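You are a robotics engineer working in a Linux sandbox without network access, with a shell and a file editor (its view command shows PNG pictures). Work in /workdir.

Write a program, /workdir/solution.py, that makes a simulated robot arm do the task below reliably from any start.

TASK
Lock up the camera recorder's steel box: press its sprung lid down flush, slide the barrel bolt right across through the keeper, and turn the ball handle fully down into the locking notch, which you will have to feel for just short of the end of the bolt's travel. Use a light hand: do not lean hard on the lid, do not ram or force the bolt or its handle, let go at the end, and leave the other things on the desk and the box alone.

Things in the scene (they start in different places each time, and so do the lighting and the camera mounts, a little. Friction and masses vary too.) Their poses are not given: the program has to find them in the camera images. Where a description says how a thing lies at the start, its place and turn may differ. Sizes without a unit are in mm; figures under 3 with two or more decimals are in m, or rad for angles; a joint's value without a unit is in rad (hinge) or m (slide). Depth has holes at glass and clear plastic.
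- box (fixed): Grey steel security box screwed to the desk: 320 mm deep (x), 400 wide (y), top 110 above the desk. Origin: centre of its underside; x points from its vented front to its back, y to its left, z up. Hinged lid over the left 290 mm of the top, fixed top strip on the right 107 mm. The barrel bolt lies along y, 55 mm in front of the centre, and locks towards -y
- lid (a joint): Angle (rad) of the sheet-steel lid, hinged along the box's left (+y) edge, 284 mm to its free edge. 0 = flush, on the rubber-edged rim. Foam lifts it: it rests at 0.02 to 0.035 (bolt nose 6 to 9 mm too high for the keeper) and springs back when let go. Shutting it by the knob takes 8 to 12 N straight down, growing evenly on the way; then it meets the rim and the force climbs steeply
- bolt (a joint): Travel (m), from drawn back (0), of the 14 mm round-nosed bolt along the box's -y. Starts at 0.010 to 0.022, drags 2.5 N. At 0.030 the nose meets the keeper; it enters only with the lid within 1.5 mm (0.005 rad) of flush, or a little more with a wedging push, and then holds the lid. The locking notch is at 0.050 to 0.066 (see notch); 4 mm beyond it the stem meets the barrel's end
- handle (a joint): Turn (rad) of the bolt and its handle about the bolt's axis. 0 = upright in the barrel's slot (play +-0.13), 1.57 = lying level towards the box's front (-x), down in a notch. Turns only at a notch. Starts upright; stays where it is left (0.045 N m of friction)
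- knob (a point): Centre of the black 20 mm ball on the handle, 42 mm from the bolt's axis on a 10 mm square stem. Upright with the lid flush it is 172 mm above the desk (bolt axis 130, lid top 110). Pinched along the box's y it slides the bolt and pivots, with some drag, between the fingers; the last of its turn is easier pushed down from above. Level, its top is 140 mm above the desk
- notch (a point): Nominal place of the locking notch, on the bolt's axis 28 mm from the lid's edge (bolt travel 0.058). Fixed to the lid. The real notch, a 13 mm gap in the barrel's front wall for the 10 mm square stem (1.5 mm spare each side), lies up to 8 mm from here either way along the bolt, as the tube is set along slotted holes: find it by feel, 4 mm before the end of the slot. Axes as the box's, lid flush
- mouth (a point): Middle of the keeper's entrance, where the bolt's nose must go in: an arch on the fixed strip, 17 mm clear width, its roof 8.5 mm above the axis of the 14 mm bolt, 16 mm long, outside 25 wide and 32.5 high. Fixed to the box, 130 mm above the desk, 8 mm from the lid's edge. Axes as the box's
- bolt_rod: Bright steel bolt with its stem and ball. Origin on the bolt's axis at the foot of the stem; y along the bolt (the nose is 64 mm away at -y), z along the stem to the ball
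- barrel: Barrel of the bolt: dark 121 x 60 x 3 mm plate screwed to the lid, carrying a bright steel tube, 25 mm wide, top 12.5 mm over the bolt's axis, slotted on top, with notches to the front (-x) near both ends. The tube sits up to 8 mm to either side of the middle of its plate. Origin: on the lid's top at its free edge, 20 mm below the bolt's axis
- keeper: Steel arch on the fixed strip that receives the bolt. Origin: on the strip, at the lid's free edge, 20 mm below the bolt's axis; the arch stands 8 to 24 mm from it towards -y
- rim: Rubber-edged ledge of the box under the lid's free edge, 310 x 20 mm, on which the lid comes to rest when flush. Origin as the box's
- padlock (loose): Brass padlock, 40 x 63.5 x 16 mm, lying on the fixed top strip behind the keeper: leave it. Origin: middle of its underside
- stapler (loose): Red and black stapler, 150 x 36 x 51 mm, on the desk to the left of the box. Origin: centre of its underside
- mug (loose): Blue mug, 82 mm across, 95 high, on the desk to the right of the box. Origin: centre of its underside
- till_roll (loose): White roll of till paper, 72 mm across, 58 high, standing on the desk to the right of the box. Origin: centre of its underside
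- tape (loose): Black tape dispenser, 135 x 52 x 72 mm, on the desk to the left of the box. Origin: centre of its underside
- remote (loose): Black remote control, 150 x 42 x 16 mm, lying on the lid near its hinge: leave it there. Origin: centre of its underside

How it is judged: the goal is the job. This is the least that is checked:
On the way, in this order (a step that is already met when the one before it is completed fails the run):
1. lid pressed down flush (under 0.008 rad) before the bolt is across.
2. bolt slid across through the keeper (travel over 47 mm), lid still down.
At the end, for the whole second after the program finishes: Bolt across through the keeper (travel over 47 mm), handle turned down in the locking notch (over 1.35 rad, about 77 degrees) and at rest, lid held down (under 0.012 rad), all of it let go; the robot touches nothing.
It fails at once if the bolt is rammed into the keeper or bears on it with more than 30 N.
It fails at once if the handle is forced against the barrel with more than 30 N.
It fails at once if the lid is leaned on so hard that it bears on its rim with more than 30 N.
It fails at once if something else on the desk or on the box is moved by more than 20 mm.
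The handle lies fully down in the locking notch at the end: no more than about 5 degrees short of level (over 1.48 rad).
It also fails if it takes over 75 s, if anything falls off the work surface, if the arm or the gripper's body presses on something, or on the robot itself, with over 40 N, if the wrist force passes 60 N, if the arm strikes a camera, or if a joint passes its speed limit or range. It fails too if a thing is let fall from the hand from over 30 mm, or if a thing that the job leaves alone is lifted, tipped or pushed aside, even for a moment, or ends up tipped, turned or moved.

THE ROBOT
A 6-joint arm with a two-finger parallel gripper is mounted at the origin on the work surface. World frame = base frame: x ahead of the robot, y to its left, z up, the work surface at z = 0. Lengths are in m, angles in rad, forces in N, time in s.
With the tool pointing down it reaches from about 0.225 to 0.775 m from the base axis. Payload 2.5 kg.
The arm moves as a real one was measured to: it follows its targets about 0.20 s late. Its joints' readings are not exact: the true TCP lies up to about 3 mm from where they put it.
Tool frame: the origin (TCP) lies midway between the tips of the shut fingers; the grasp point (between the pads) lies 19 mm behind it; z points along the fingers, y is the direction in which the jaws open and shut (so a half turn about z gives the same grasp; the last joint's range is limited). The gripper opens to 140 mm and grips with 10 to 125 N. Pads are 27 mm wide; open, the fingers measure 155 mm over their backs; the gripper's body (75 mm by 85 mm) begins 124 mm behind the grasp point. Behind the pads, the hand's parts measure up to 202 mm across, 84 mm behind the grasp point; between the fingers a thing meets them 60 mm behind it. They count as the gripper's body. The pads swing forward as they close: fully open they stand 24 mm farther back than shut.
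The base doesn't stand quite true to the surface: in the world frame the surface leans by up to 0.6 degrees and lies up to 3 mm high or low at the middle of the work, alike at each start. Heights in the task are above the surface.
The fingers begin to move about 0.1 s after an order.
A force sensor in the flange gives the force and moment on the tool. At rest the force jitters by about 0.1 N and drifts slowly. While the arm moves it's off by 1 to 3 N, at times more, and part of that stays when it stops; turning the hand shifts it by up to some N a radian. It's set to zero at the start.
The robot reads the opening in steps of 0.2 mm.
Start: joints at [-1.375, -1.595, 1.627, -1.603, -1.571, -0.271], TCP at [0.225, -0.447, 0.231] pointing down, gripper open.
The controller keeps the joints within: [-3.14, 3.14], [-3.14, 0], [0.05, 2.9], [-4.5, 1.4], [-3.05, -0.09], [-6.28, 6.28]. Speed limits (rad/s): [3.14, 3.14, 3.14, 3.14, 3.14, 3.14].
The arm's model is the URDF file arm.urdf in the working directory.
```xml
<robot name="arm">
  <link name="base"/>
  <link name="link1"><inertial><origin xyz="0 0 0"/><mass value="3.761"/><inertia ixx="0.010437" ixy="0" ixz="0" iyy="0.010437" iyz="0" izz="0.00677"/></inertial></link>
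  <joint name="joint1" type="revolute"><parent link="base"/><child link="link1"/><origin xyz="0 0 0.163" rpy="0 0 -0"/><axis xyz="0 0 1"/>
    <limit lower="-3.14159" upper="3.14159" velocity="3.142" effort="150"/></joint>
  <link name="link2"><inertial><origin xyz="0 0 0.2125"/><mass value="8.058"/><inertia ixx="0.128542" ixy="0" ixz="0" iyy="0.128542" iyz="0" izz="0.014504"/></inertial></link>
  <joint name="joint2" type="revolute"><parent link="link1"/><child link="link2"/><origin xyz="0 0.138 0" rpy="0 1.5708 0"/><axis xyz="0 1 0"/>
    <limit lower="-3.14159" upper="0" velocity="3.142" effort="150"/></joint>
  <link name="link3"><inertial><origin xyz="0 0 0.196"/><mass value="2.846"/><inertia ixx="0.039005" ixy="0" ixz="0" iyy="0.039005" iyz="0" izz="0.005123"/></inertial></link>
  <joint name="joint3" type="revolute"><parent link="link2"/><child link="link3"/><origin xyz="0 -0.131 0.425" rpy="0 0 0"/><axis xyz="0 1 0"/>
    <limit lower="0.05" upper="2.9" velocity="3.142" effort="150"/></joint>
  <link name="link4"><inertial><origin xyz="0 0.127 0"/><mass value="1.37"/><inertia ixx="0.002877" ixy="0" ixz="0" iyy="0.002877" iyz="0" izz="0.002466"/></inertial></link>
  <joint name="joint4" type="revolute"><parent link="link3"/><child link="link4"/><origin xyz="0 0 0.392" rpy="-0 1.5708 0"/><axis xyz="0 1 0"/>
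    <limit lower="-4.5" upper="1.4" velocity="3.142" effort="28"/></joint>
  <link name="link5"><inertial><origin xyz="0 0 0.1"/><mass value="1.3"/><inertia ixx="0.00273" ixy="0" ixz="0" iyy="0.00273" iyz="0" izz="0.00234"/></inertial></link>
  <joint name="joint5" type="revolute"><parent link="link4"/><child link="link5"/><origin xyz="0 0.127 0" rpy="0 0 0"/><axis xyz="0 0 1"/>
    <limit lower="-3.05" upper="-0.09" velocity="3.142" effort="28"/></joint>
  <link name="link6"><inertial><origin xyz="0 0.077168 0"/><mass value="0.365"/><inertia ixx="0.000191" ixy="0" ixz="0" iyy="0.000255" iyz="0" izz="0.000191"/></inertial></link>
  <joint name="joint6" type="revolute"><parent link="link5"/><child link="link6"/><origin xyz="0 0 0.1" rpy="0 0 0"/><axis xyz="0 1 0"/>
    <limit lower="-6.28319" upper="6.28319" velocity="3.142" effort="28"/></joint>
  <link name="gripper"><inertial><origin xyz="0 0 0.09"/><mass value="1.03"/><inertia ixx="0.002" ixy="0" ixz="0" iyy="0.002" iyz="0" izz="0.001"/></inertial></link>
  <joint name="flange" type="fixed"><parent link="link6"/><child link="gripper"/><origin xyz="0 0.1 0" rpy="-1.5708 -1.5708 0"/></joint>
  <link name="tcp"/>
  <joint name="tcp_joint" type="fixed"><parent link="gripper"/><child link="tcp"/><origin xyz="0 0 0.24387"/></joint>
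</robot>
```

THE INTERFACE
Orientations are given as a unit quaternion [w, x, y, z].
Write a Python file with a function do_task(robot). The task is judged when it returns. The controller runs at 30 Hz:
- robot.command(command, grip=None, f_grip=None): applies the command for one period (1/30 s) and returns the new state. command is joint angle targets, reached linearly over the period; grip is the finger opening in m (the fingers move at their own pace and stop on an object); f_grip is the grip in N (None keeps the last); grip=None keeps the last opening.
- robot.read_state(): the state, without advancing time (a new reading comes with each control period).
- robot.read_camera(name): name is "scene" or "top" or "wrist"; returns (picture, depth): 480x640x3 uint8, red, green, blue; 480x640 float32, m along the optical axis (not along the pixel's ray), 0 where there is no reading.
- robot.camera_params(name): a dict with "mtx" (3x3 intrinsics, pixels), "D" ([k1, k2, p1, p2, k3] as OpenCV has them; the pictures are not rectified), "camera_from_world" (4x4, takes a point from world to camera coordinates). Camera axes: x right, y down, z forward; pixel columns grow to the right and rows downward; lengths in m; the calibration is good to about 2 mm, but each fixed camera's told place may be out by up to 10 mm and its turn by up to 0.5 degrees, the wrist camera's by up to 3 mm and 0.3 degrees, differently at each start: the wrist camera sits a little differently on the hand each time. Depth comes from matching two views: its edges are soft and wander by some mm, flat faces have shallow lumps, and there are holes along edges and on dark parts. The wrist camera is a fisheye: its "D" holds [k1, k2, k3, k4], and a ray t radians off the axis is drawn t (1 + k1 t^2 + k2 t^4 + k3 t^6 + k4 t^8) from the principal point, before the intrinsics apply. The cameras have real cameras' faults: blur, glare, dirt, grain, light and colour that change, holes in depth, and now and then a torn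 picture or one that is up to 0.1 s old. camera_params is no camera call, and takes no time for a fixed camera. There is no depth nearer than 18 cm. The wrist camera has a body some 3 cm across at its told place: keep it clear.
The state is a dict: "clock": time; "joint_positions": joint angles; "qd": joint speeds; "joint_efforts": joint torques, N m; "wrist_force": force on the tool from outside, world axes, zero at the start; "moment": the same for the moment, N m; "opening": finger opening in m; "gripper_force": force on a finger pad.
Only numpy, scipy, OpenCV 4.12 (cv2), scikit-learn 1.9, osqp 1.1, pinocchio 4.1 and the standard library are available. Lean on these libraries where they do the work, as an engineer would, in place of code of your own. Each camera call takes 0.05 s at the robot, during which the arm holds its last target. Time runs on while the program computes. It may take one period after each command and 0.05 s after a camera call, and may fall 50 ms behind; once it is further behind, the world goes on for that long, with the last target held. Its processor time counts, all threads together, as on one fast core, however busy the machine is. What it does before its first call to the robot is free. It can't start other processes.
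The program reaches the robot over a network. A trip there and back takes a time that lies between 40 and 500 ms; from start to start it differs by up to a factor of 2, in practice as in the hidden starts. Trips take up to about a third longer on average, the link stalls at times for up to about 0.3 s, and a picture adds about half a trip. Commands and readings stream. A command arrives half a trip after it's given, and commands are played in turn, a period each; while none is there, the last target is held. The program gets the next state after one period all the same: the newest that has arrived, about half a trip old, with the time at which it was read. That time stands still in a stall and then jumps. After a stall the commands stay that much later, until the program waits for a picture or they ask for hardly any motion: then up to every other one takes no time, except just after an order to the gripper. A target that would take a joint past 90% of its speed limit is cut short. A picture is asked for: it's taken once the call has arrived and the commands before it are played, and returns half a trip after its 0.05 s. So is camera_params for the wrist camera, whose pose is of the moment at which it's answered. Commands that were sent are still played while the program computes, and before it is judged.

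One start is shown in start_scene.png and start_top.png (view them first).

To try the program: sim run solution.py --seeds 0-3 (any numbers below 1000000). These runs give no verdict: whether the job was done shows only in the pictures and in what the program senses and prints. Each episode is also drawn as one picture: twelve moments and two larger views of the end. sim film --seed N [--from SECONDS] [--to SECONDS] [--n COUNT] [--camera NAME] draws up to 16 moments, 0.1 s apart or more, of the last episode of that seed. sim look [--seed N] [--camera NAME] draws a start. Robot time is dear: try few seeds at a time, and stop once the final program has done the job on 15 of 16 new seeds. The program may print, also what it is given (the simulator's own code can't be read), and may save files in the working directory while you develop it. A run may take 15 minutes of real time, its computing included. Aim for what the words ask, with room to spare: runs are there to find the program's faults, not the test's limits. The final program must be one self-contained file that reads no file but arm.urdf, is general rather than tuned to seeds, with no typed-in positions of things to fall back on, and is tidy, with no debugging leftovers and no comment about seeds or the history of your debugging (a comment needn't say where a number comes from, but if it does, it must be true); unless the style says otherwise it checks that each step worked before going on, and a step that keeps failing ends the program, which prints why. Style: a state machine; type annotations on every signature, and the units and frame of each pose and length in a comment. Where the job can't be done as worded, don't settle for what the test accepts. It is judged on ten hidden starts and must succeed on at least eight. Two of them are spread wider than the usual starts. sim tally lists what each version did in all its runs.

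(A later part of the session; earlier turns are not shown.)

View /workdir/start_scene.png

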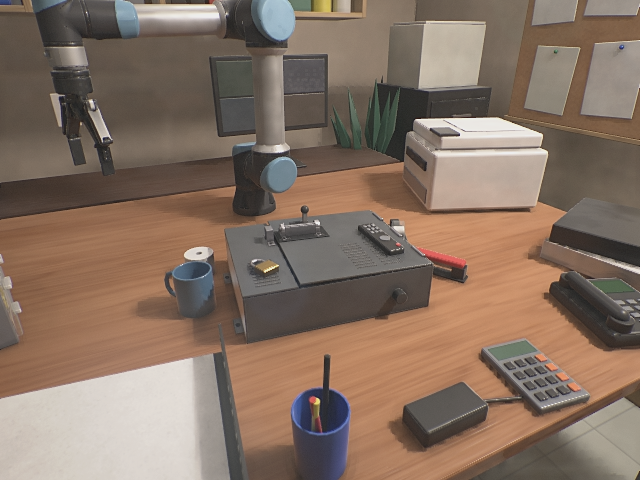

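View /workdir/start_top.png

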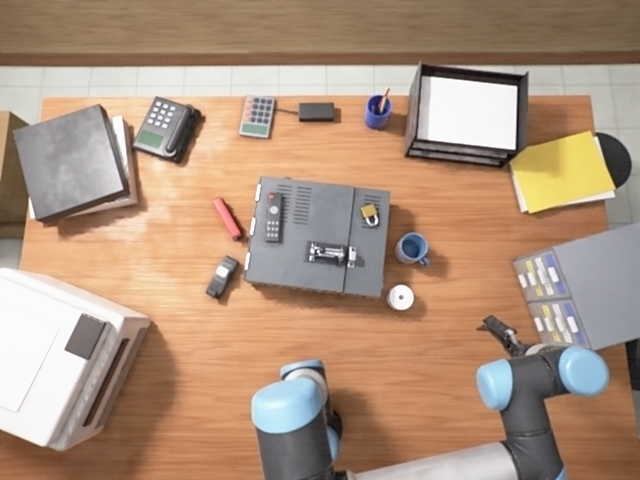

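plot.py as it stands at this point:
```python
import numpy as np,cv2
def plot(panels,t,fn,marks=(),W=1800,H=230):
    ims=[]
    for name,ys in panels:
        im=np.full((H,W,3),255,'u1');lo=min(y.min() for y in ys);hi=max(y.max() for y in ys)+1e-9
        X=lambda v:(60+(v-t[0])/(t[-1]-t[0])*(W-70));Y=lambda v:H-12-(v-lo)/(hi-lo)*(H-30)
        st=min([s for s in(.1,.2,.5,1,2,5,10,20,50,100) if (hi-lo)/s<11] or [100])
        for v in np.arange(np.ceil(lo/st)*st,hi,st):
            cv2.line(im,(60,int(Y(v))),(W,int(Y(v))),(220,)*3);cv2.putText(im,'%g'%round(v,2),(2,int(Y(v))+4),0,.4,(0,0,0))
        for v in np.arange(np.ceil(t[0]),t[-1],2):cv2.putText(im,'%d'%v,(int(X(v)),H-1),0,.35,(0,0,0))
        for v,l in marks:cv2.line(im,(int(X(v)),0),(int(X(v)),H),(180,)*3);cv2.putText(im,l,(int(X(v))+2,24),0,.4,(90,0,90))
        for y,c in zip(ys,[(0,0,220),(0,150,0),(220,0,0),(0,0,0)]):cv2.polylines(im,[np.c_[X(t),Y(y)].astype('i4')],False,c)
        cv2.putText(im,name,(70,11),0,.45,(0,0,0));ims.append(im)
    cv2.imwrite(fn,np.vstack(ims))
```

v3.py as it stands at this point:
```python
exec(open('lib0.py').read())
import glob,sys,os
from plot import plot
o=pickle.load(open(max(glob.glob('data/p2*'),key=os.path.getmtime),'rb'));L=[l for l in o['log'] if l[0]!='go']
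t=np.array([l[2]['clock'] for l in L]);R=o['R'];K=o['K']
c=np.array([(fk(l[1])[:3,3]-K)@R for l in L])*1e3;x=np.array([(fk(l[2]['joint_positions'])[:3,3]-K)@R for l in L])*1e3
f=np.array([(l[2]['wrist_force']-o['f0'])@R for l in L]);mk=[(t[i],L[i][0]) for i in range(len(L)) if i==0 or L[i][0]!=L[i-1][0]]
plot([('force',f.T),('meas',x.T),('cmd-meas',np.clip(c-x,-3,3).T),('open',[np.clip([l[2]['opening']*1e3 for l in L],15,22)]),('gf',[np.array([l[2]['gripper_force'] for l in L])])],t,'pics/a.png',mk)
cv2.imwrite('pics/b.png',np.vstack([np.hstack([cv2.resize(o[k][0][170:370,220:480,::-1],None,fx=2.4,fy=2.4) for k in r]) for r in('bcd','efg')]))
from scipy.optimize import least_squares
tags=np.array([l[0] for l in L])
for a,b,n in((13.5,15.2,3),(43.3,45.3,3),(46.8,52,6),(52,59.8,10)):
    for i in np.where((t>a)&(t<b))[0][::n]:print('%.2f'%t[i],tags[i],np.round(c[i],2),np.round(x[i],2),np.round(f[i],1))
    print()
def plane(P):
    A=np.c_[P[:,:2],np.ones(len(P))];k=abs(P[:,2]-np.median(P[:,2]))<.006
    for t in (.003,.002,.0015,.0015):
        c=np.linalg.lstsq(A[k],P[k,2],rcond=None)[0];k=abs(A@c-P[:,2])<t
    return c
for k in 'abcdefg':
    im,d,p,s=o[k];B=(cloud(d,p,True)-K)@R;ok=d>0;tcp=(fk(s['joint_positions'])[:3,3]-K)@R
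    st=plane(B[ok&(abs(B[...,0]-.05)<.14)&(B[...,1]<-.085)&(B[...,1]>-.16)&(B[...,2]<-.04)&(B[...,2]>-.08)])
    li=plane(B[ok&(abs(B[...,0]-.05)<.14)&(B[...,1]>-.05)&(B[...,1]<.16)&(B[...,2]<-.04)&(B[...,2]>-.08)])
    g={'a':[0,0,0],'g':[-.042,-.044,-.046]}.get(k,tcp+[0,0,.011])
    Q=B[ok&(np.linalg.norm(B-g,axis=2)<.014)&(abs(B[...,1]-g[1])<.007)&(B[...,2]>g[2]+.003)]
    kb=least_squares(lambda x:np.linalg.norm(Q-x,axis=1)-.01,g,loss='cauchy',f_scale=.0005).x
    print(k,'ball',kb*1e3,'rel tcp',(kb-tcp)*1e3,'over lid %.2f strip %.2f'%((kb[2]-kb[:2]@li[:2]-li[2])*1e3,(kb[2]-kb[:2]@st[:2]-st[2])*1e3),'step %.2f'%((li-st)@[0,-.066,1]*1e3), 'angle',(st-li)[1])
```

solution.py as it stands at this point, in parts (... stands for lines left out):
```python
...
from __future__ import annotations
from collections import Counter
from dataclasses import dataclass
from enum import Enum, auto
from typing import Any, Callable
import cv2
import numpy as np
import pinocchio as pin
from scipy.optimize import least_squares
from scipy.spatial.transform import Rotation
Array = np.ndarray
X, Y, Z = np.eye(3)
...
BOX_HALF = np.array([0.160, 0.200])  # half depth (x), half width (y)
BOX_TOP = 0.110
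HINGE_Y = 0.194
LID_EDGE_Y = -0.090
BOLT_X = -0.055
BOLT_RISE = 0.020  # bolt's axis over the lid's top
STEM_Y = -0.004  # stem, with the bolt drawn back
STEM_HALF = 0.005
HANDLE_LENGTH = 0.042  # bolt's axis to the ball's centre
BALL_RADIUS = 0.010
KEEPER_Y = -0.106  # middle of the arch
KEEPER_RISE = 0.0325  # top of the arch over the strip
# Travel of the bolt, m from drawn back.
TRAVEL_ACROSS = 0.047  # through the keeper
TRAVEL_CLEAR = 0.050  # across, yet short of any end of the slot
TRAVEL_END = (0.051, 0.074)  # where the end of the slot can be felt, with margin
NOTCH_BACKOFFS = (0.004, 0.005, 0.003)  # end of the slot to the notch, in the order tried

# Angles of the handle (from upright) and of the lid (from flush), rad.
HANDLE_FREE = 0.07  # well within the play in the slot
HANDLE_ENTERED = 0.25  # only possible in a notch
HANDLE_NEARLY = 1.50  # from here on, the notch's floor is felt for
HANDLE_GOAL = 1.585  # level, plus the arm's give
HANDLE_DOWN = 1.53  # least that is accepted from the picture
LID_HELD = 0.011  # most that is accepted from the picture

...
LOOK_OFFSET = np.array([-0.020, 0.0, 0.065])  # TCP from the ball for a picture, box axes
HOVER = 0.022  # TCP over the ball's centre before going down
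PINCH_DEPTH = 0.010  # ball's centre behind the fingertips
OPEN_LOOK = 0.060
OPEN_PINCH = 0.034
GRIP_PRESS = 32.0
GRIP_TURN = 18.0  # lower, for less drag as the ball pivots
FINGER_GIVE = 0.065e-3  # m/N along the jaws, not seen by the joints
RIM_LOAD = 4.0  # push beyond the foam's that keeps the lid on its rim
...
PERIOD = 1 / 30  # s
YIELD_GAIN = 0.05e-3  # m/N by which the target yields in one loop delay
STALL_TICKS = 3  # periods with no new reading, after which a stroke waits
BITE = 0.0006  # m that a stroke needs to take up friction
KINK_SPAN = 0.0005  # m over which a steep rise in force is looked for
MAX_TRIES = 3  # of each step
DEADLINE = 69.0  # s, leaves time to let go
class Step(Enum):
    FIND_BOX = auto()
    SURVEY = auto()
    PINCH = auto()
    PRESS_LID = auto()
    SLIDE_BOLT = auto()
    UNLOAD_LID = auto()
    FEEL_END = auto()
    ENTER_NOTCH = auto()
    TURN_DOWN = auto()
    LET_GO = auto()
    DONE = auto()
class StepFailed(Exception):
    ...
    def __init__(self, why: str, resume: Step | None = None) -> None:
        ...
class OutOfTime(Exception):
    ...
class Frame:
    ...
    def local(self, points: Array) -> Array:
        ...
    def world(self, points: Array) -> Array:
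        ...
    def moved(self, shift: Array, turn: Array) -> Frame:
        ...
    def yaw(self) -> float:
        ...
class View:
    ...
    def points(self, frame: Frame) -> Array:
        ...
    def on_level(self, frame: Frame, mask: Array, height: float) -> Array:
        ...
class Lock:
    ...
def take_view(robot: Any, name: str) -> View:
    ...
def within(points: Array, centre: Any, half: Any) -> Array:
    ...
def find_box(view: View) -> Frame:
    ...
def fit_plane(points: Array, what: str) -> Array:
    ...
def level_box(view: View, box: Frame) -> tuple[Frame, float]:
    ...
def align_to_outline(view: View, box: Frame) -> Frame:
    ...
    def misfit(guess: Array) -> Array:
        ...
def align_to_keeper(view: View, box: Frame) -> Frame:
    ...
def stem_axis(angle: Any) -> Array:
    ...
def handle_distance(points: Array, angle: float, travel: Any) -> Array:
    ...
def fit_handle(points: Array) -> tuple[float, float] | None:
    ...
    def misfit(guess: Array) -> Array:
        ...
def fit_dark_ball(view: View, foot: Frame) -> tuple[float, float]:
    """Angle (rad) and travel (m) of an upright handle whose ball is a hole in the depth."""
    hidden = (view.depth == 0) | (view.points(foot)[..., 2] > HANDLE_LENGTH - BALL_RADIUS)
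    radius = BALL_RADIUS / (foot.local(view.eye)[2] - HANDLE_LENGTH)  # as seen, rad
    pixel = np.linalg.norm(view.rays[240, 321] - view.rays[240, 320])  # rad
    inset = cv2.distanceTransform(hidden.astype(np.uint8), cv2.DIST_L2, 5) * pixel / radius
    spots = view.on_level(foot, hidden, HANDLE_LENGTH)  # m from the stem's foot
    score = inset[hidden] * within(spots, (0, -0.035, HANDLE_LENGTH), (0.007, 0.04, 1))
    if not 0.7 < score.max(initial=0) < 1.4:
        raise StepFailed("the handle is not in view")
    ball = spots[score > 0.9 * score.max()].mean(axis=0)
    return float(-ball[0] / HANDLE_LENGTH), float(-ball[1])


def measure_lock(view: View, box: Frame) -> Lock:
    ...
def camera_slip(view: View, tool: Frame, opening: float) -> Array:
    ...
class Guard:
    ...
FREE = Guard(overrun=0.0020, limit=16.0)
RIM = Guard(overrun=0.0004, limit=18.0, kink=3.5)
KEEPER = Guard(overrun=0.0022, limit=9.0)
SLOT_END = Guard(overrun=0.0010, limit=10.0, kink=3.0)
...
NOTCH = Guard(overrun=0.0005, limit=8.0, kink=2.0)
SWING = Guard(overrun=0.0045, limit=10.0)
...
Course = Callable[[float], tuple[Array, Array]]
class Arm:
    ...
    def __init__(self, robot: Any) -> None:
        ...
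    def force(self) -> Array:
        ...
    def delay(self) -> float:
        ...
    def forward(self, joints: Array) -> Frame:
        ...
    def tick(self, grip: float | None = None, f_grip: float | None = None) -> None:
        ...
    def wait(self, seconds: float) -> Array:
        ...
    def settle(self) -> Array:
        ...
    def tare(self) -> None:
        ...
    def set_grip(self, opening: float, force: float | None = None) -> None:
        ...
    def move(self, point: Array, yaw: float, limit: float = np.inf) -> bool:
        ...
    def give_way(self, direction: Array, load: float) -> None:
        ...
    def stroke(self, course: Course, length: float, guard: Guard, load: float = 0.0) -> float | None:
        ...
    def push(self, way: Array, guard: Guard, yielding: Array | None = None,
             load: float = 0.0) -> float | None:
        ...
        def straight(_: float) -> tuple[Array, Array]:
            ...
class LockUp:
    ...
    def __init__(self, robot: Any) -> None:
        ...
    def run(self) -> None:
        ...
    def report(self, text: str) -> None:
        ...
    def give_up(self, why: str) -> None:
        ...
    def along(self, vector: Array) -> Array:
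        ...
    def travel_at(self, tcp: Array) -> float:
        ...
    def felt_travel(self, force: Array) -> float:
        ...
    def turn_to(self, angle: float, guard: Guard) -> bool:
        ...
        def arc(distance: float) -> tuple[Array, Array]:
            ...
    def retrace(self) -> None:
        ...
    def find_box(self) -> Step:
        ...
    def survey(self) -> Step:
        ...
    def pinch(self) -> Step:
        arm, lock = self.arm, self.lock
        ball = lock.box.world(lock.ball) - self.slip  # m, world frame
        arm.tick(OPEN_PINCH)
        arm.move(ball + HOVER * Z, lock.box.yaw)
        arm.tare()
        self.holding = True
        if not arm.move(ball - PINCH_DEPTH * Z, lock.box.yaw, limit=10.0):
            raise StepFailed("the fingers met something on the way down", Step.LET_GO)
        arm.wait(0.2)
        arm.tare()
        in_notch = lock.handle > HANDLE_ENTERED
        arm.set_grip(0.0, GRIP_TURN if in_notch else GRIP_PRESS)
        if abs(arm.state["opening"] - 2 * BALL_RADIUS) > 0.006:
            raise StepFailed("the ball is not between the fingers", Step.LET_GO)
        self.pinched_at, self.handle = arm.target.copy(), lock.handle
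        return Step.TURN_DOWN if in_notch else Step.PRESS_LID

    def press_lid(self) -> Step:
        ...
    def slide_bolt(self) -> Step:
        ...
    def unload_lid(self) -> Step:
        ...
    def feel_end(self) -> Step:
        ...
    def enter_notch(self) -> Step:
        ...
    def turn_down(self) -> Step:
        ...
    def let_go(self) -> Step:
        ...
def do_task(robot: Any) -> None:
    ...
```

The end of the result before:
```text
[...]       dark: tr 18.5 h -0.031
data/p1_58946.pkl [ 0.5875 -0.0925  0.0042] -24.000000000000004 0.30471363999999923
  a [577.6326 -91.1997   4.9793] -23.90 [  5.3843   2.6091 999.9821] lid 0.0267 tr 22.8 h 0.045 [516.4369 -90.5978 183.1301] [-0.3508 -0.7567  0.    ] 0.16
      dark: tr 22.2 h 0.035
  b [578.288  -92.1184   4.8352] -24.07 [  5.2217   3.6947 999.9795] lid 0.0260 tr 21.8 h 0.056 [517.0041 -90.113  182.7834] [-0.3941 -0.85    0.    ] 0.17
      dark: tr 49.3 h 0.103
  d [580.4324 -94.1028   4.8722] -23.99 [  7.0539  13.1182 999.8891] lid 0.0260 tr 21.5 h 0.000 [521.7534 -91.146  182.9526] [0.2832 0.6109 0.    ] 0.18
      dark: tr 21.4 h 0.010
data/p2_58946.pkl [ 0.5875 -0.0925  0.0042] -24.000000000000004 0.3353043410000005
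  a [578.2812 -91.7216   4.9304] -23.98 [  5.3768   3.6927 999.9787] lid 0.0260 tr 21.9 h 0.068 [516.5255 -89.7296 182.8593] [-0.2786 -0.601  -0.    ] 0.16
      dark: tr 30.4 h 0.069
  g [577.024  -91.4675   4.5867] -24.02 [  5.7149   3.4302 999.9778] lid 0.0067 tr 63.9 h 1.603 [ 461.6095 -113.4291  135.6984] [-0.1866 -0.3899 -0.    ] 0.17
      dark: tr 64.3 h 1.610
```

```bash
cd /workdir; cat > v5.py <<'E'
import solution as S,pickle,glob,numpy as np,time,cv2
from scipy.interpolate import griddata
np.set_printoptions(precision=2,suppress=True,linewidth=160)
class R:
    def __init__(s,v):s.v=v
    def read_camera(s,n):return s.v[0],s.v[1]
    def camera_params(s,n):return s.v[2]
rows=[]
for f in sorted(glob.glob('data/p1*')):
    o=pickle.load(open(f,'rb'));box=S.find_box(S.take_view(R(o['top']),'top'));row=[]
    for k in 'abd':
        v=S.take_view(R(o[k]),'wrist');L=S.measure_lock(v,box);b0,_=S.level_box(v,box);b0=S.align_to_outline(v,b0)
        P=v.points(L.box);h=P[...,2]-.11-L.lid*(.194-P[...,1])
        m=S.within(P,(-.055,.022,.115),(.045,.006,.008))&(h>.0015)|S.within(P,(-.055,-.03,.115),(.045,.03,.008))&(h>.0018)&(h<.004)
        tube=S.within(P,(-.055,-.04,.14),(.03,.06,.02))&(h>.029)&(h<.035)&(P[...,1]>-.005)
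        print(k,'outline-origin in keeper frame',L.box.local(b0.origin)*1e3,'plate',np.percentile(P[m][:,0],(1,99))*1e3+55,'ring',np.median(P[tube][:,0])*1e3+55,'h %.3f'%L.handle)
        im,d,p,s=o[k];g=np.stack(np.meshgrid(np.arange(.05,-.14,-.0003),np.arange(-.01,-.1,-.0003)),-1)[...,::-1]
        ims=[]
        for z in(.1425,):
            G=np.dstack([g,z+np.where(g[...,1]>-.09,L.lid*(.194-g[...,1]),0)]);C=L.box.world(G)@p['camera_from_world'][:3,:3].T+p['camera_from_world'][:3,3]
            uv=cv2.fisheye.projectPoints(C.reshape(-1,1,3),np.zeros(3),np.zeros(3),p['mtx'],p['D'])[0].reshape(*G.shape[:2],2).astype('f4')
            r=cv2.remap(im[...,::-1].copy(),uv,None,cv2.INTER_CUBIC)
            for x in(-.055-.0125,-.055+.0125):y=int((-.01-x)/.0003);cv2.line(r,(0,y),(640,y),(0,0,255))
            for yy in(-.098,-.114):x=int((.05-yy)/.0003);cv2.line(r,(x,0),(x,300),(0,0,255))
            row.append(r)
    rows.append(np.hstack(row))
cv2.imwrite('pics/a.png',np.vstack(rows))
E
python3 v5.py
```

View /workdir/pics/a.png

```text
a outline-origin in keeper frame [-0.46  1.96 -0.1 ] plate [-31.78  29.82] ring 0.9765843864050865 h 0.094
b outline-origin in keeper frame [-1.37  1.89 -0.09] plate [-31.42  29.79] ring 2.7749871840081255 h 0.114
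d outline-origin in keeper frame [ 1.05  1.85 -0.1 ] plate [-29.72  30.75] ring 1.431144493604826 h 0.050
a outline-origin in keeper frame [-0.73  1.36  0.  ] plate [-32.15  31.95] ring 2.0299006429349262 h -0.036
b outline-origin in keeper frame [-1.72  1.24 -0.02] plate [-32.18  29.41] ring 1.1717395698915283 h -0.029
d outline-origin in keeper frame [ 0.69  1.98 -0.01] plate [-30.31  30.27] ring 0.9585885337512394 h -0.043
a outline-origin in keeper frame [-0.63  1.95 -0.03] plate [-34.83  30.5 ] ring 0.425552390691891 h 0.045
b outline-origin in keeper frame [-2.01  1.9  -0.02] plate [-34.73  29.15] ring 0.1604584796662678 h 0.056
d outline-origin in keeper frame [ 2.18  1.91 -0.02] plate [-29.71  31.42] ring 0.1540503576679484 h 0.000
```

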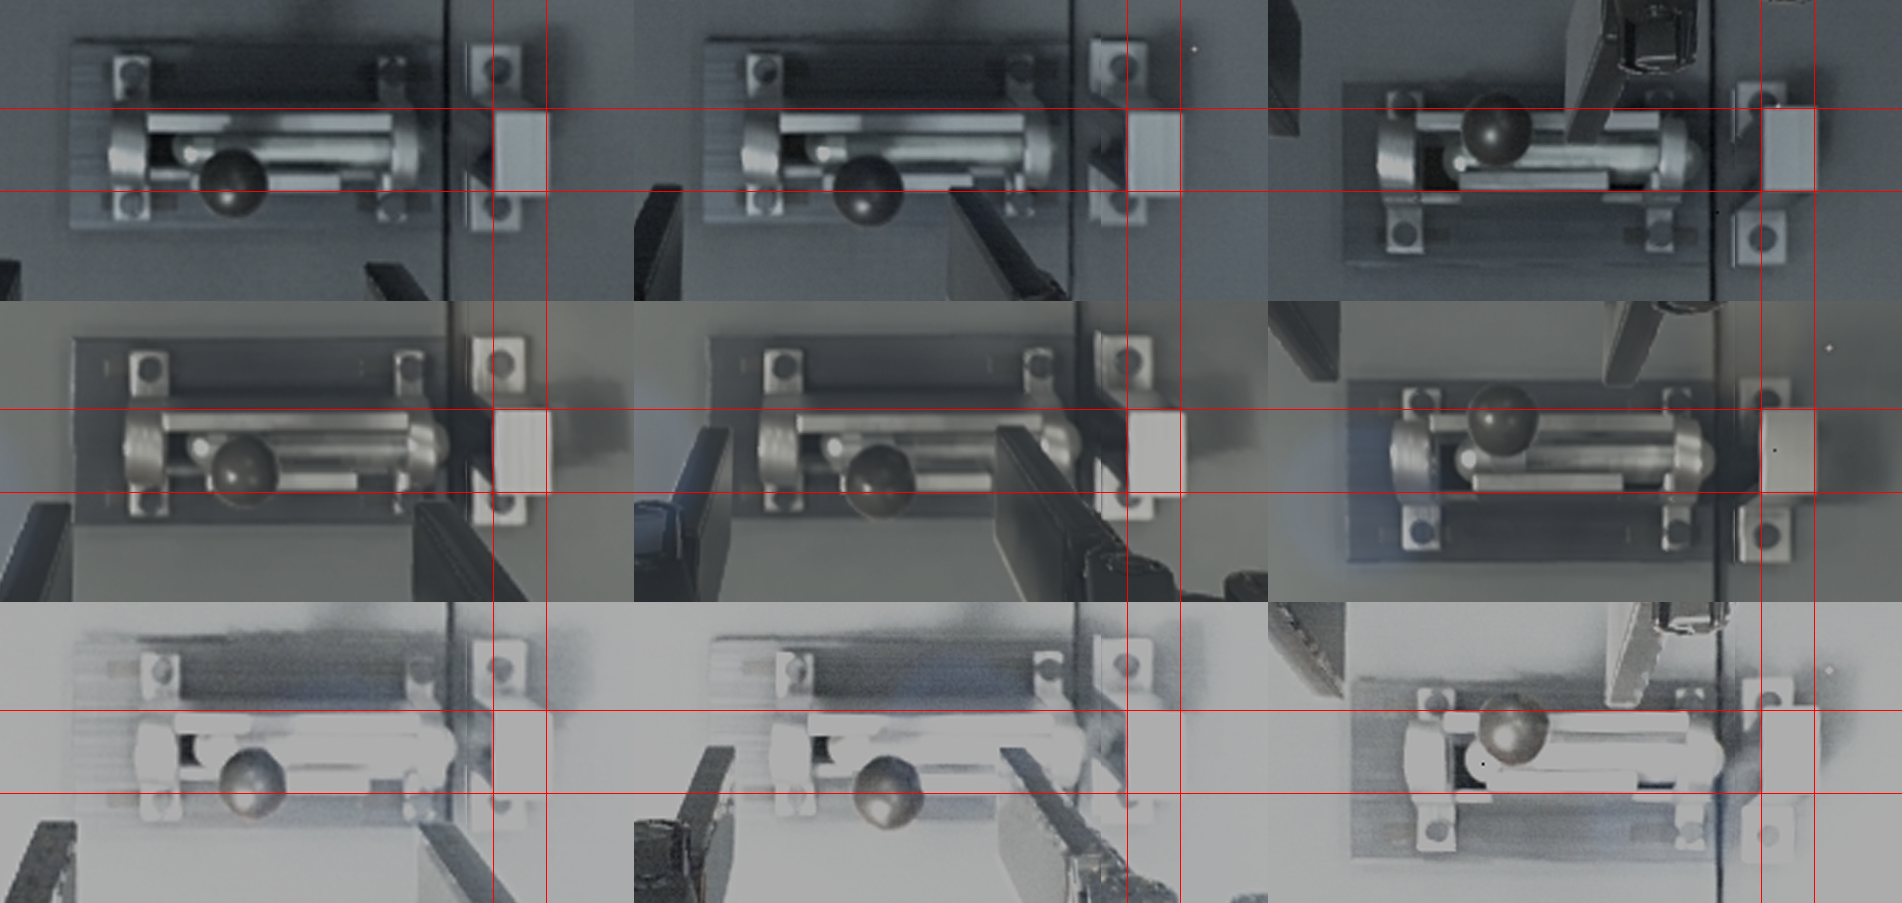

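```bash
cd /workdir; python3 - <<'E'
s=open('solution.py').read()
s=s.replace("""    radius = BALL_RADIUS / (foot""","""    _, blobs = cv2.connectedComponents(hidden.astype(np.uint8))
    hidden &= ~np.isin(blobs, blobs[-1])  # the fingers, which come in from below
    radius = BALL_RADIUS / (foot""")
s=s.replace("""        self.pinched_at, self.handle = arm.target.copy(), lock.handle
        return Step.TURN_DOWN if in_notch else Step.PRESS_LID
""","""        self.handle = lock.handle
        if in_notch:
            return Step.TURN_DOWN
        self.turn_to(0.0, FREE)  # clear of both walls of the slot
        self.pinched_at = arm.target
        return Step.PRESS_LID
""")
s=s.replace("HANDLE_FREE = 0.07","HANDLE_FREE = 0.06")
open('solution.py','w').write(s)
E
cat > dev.py <<'E'
import sys,types,pickle,os,numpy as np
S=types.ModuleType('S');sys.modules['S']=S;exec(compile(open('solution.py').read(),'solution.py','exec'),S.__dict__)
if os.path.exists('patch.py'):exec(open('patch.py').read())
class W:
    def __init__(s,r):s.r=r;s.log=[];s.pics=[];s.tag='';s.job=None
    def read_state(s):return s.r.read_state()
    def command(s,q,**k):
        st=s.r.command(q,**k);a=s.job.arm;s.log.append((s.tag,np.array(q),st,a.zero.copy()));return st
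    def read_camera(s,n):
        s.last=s.r.read_camera(n);return s.last
    def camera_params(s,n):
        p=s.r.camera_params(n);s.pics.append((*s.last,p,s.r.read_state(),n));return p
def do_task(robot):
    w=W(robot);j=w.job=S.LockUp(w)
    def wrap(k,f):
        def g():
            w.tag=k.name;return f()
        return g
    j.actions={k:wrap(k,f) for k,f in j.actions.items()}
    try:j.run()
    finally:
        b=j.lock.box;name='r_%d_%d'%(w.pics[0][2]['camera_from_world'][0,3]*1e4,w.pics[0][2]['camera_from_world'][1,3]*1e4)
        pk={}
        for tg,q,st,z in w.log:
            if tg not in('FIND_BOX','SURVEY'):pk[tg]=np.maximum(pk.get(tg,0),abs((st['wrist_force']-z)@b.rotation))
        print(name,'box',b.origin.round(3),round(np.degrees(b.yaw),1),'delays',np.round(j.arm.delays,2),'slip',(j.slip*1e3).round(1))
        print(' '.join('%s:%s'%(k[:5],'/'.join('%.0f'%x for x in v)) for k,v in pk.items()))
        pickle.dump(dict(log=w.log,pics=w.pics,R=b.rotation,O=b.origin),open('data/%s.pkl'%name,'wb'))
E
cat > v6.py <<'E'
exec(open('lib0.py').read())
import glob,sys,os
from plot import plot
fs=sorted(glob.glob('data/r_*'),key=os.path.getmtime)[-int(sys.argv[1]):] if sys.argv[1].isdigit() else ['data/%s.pkl'%a for a in sys.argv[1:]]
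ims=[];ends=[]
for fn in fs:
    o=pickle.load(open(fn,'rb'));L=[l for l in o['log'] if l[2]['clock']>5];R=o['R']
    t=np.array([l[2]['clock'] for l in L]);f=np.array([(l[2]['wrist_force']-l[3])@R for l in L]);mk=[(t[i],L[i][0]) for i in range(len(L)) if i==0 or L[i][0]!=L[i-1][0]]
    plot([(fn,f.T)],t,'/tmp/x.png',mk,H=300 if len(fs)>1 else 600);ims.append(cv2.imread('/tmp/x.png'))
    ends.append(cv2.resize(o['pics'][-1][0][110:290,230:450,::-1],None,fx=2.1,fy=2.1,interpolation=cv2.INTER_CUBIC))
cv2.imwrite('pics/a.png',np.vstack(ims[:4]))
while len(ends)%4:ends.append(ends[0]*0)
cv2.imwrite('pics/b.png',np.vstack([np.hstack(ends[i:i+4]) for i in range(0,len(ends),4)]))
E
sim run dev.py --seeds 1-3; python3 v6.py 3
```

View /workdir/pics/a.png

View /workdir/pics/b.png

```text
seed 1: ran (44.56 s, 0.6 s of it while the program computed)
  peaks (forces smoothed over 0.04 s; joint_speed as a share of its limit): {'wrist_N': 15.98, 'joint_speed': 0.42}
  printed:
    [  3.7 s] seen: lid 0.0230 rad, bolt 16.0 mm, handle 0.098 rad
    [ 12.2 s] lid on its rim after 5.1 mm, at 9.0 N
    [ 26.6 s] slot ends at 58.9 mm, bolt drawn back to 54.9 mm
    [ 42.6 s] seen: lid 0.0071 rad, bolt 55.0 mm, handle 1.543 rad
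    [ 42.6 s] the box is locked
    r_259_5464 box [0.584 0.185 0.001] 6.9 delays [0.33 0.32 0.33 0.39 0.33] slip [-0.3  2.3  0. ]
    PINCH:3/5/1 PRESS:4/3/15 SLIDE:4/4/15 UNLOA:3/3/13 FEEL_:2/12/3 ENTER:4/4/1 TURN_:5/2/7 LET_G:1/2/5
seed 2: ran (46.29 s, 0.59 s of it while the program computed)
  peaks (forces smoothed over 0.04 s; joint_speed as a share of its limit): {'wrist_N': 15.5, 'joint_speed': 0.32}
  printed:
    [  3.3 s] seen: lid 0.0227 rad, bolt 19.0 mm, handle -0.034 rad
    [ 11.6 s] lid on its rim after 5.0 mm, at 8.4 N
    [ 27.4 s] slot ends at 62.9 mm, bolt drawn back to 59.0 mm
    [ 44.4 s] seen: lid 0.0063 rad, bolt 59.2 mm, handle 1.550 rad
    [ 44.4 s] the box is locked
    r_-133_5602 box [ 0.566 -0.063  0.001] -17.2 delays [0.35 0.35 0.35 0.35 0.36] slip [-0.2 -0.7 -0. ]
    PINCH:1/2/2 PRESS:2/3/15 SLIDE:1/3/15 UNLOA:2/3/12 FEEL_:2/12/3 ENTER:6/5/2 TURN_:5/3/6 LET_G:1/1/5
seed 3: ran (45.65 s, 0.7 s of it while the program computed)
  peaks (forces smoothed over 0.04 s; joint_speed as a share of its limit): {'wrist_N': 16.31, 'joint_speed': 0.34}
  printed:
    [  3.4 s] seen: lid 0.0219 rad, bolt 15.6 mm, handle 0.034 rad
    [ 12.2 s] lid on its rim after 5.1 mm, at 9.1 N
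    [ 26.4 s] slot ends at 55.7 mm, bolt drawn back to 51.7 mm
    [ 43.7 s] seen: lid 0.0067 rad, bolt 51.5 mm, handle 1.544 rad
    [ 43.7 s] the box is locked
    r_58_5338 box [ 0.575 -0.003  0.003] -2.7 delays [0.36 0.36 0.36 0.39 0.37] slip [ 0.   0.3 -0. ]
    PINCH:2/1/2 PRESS:2/3/16 SLIDE:2/4/16 UNLOA:1/3/13 FEEL_:1/12/3 ENTER:5/4/2 TURN_:6/2/7 LET_G:1/2/5
seed 1 drawn, picture: /workdir/pics/film_8_1.png
seed 2 drawn, picture: /workdir/pics/film_8_2.png
seed 3 drawn, picture: /workdir/pics/film_8_3.png
3 run
```

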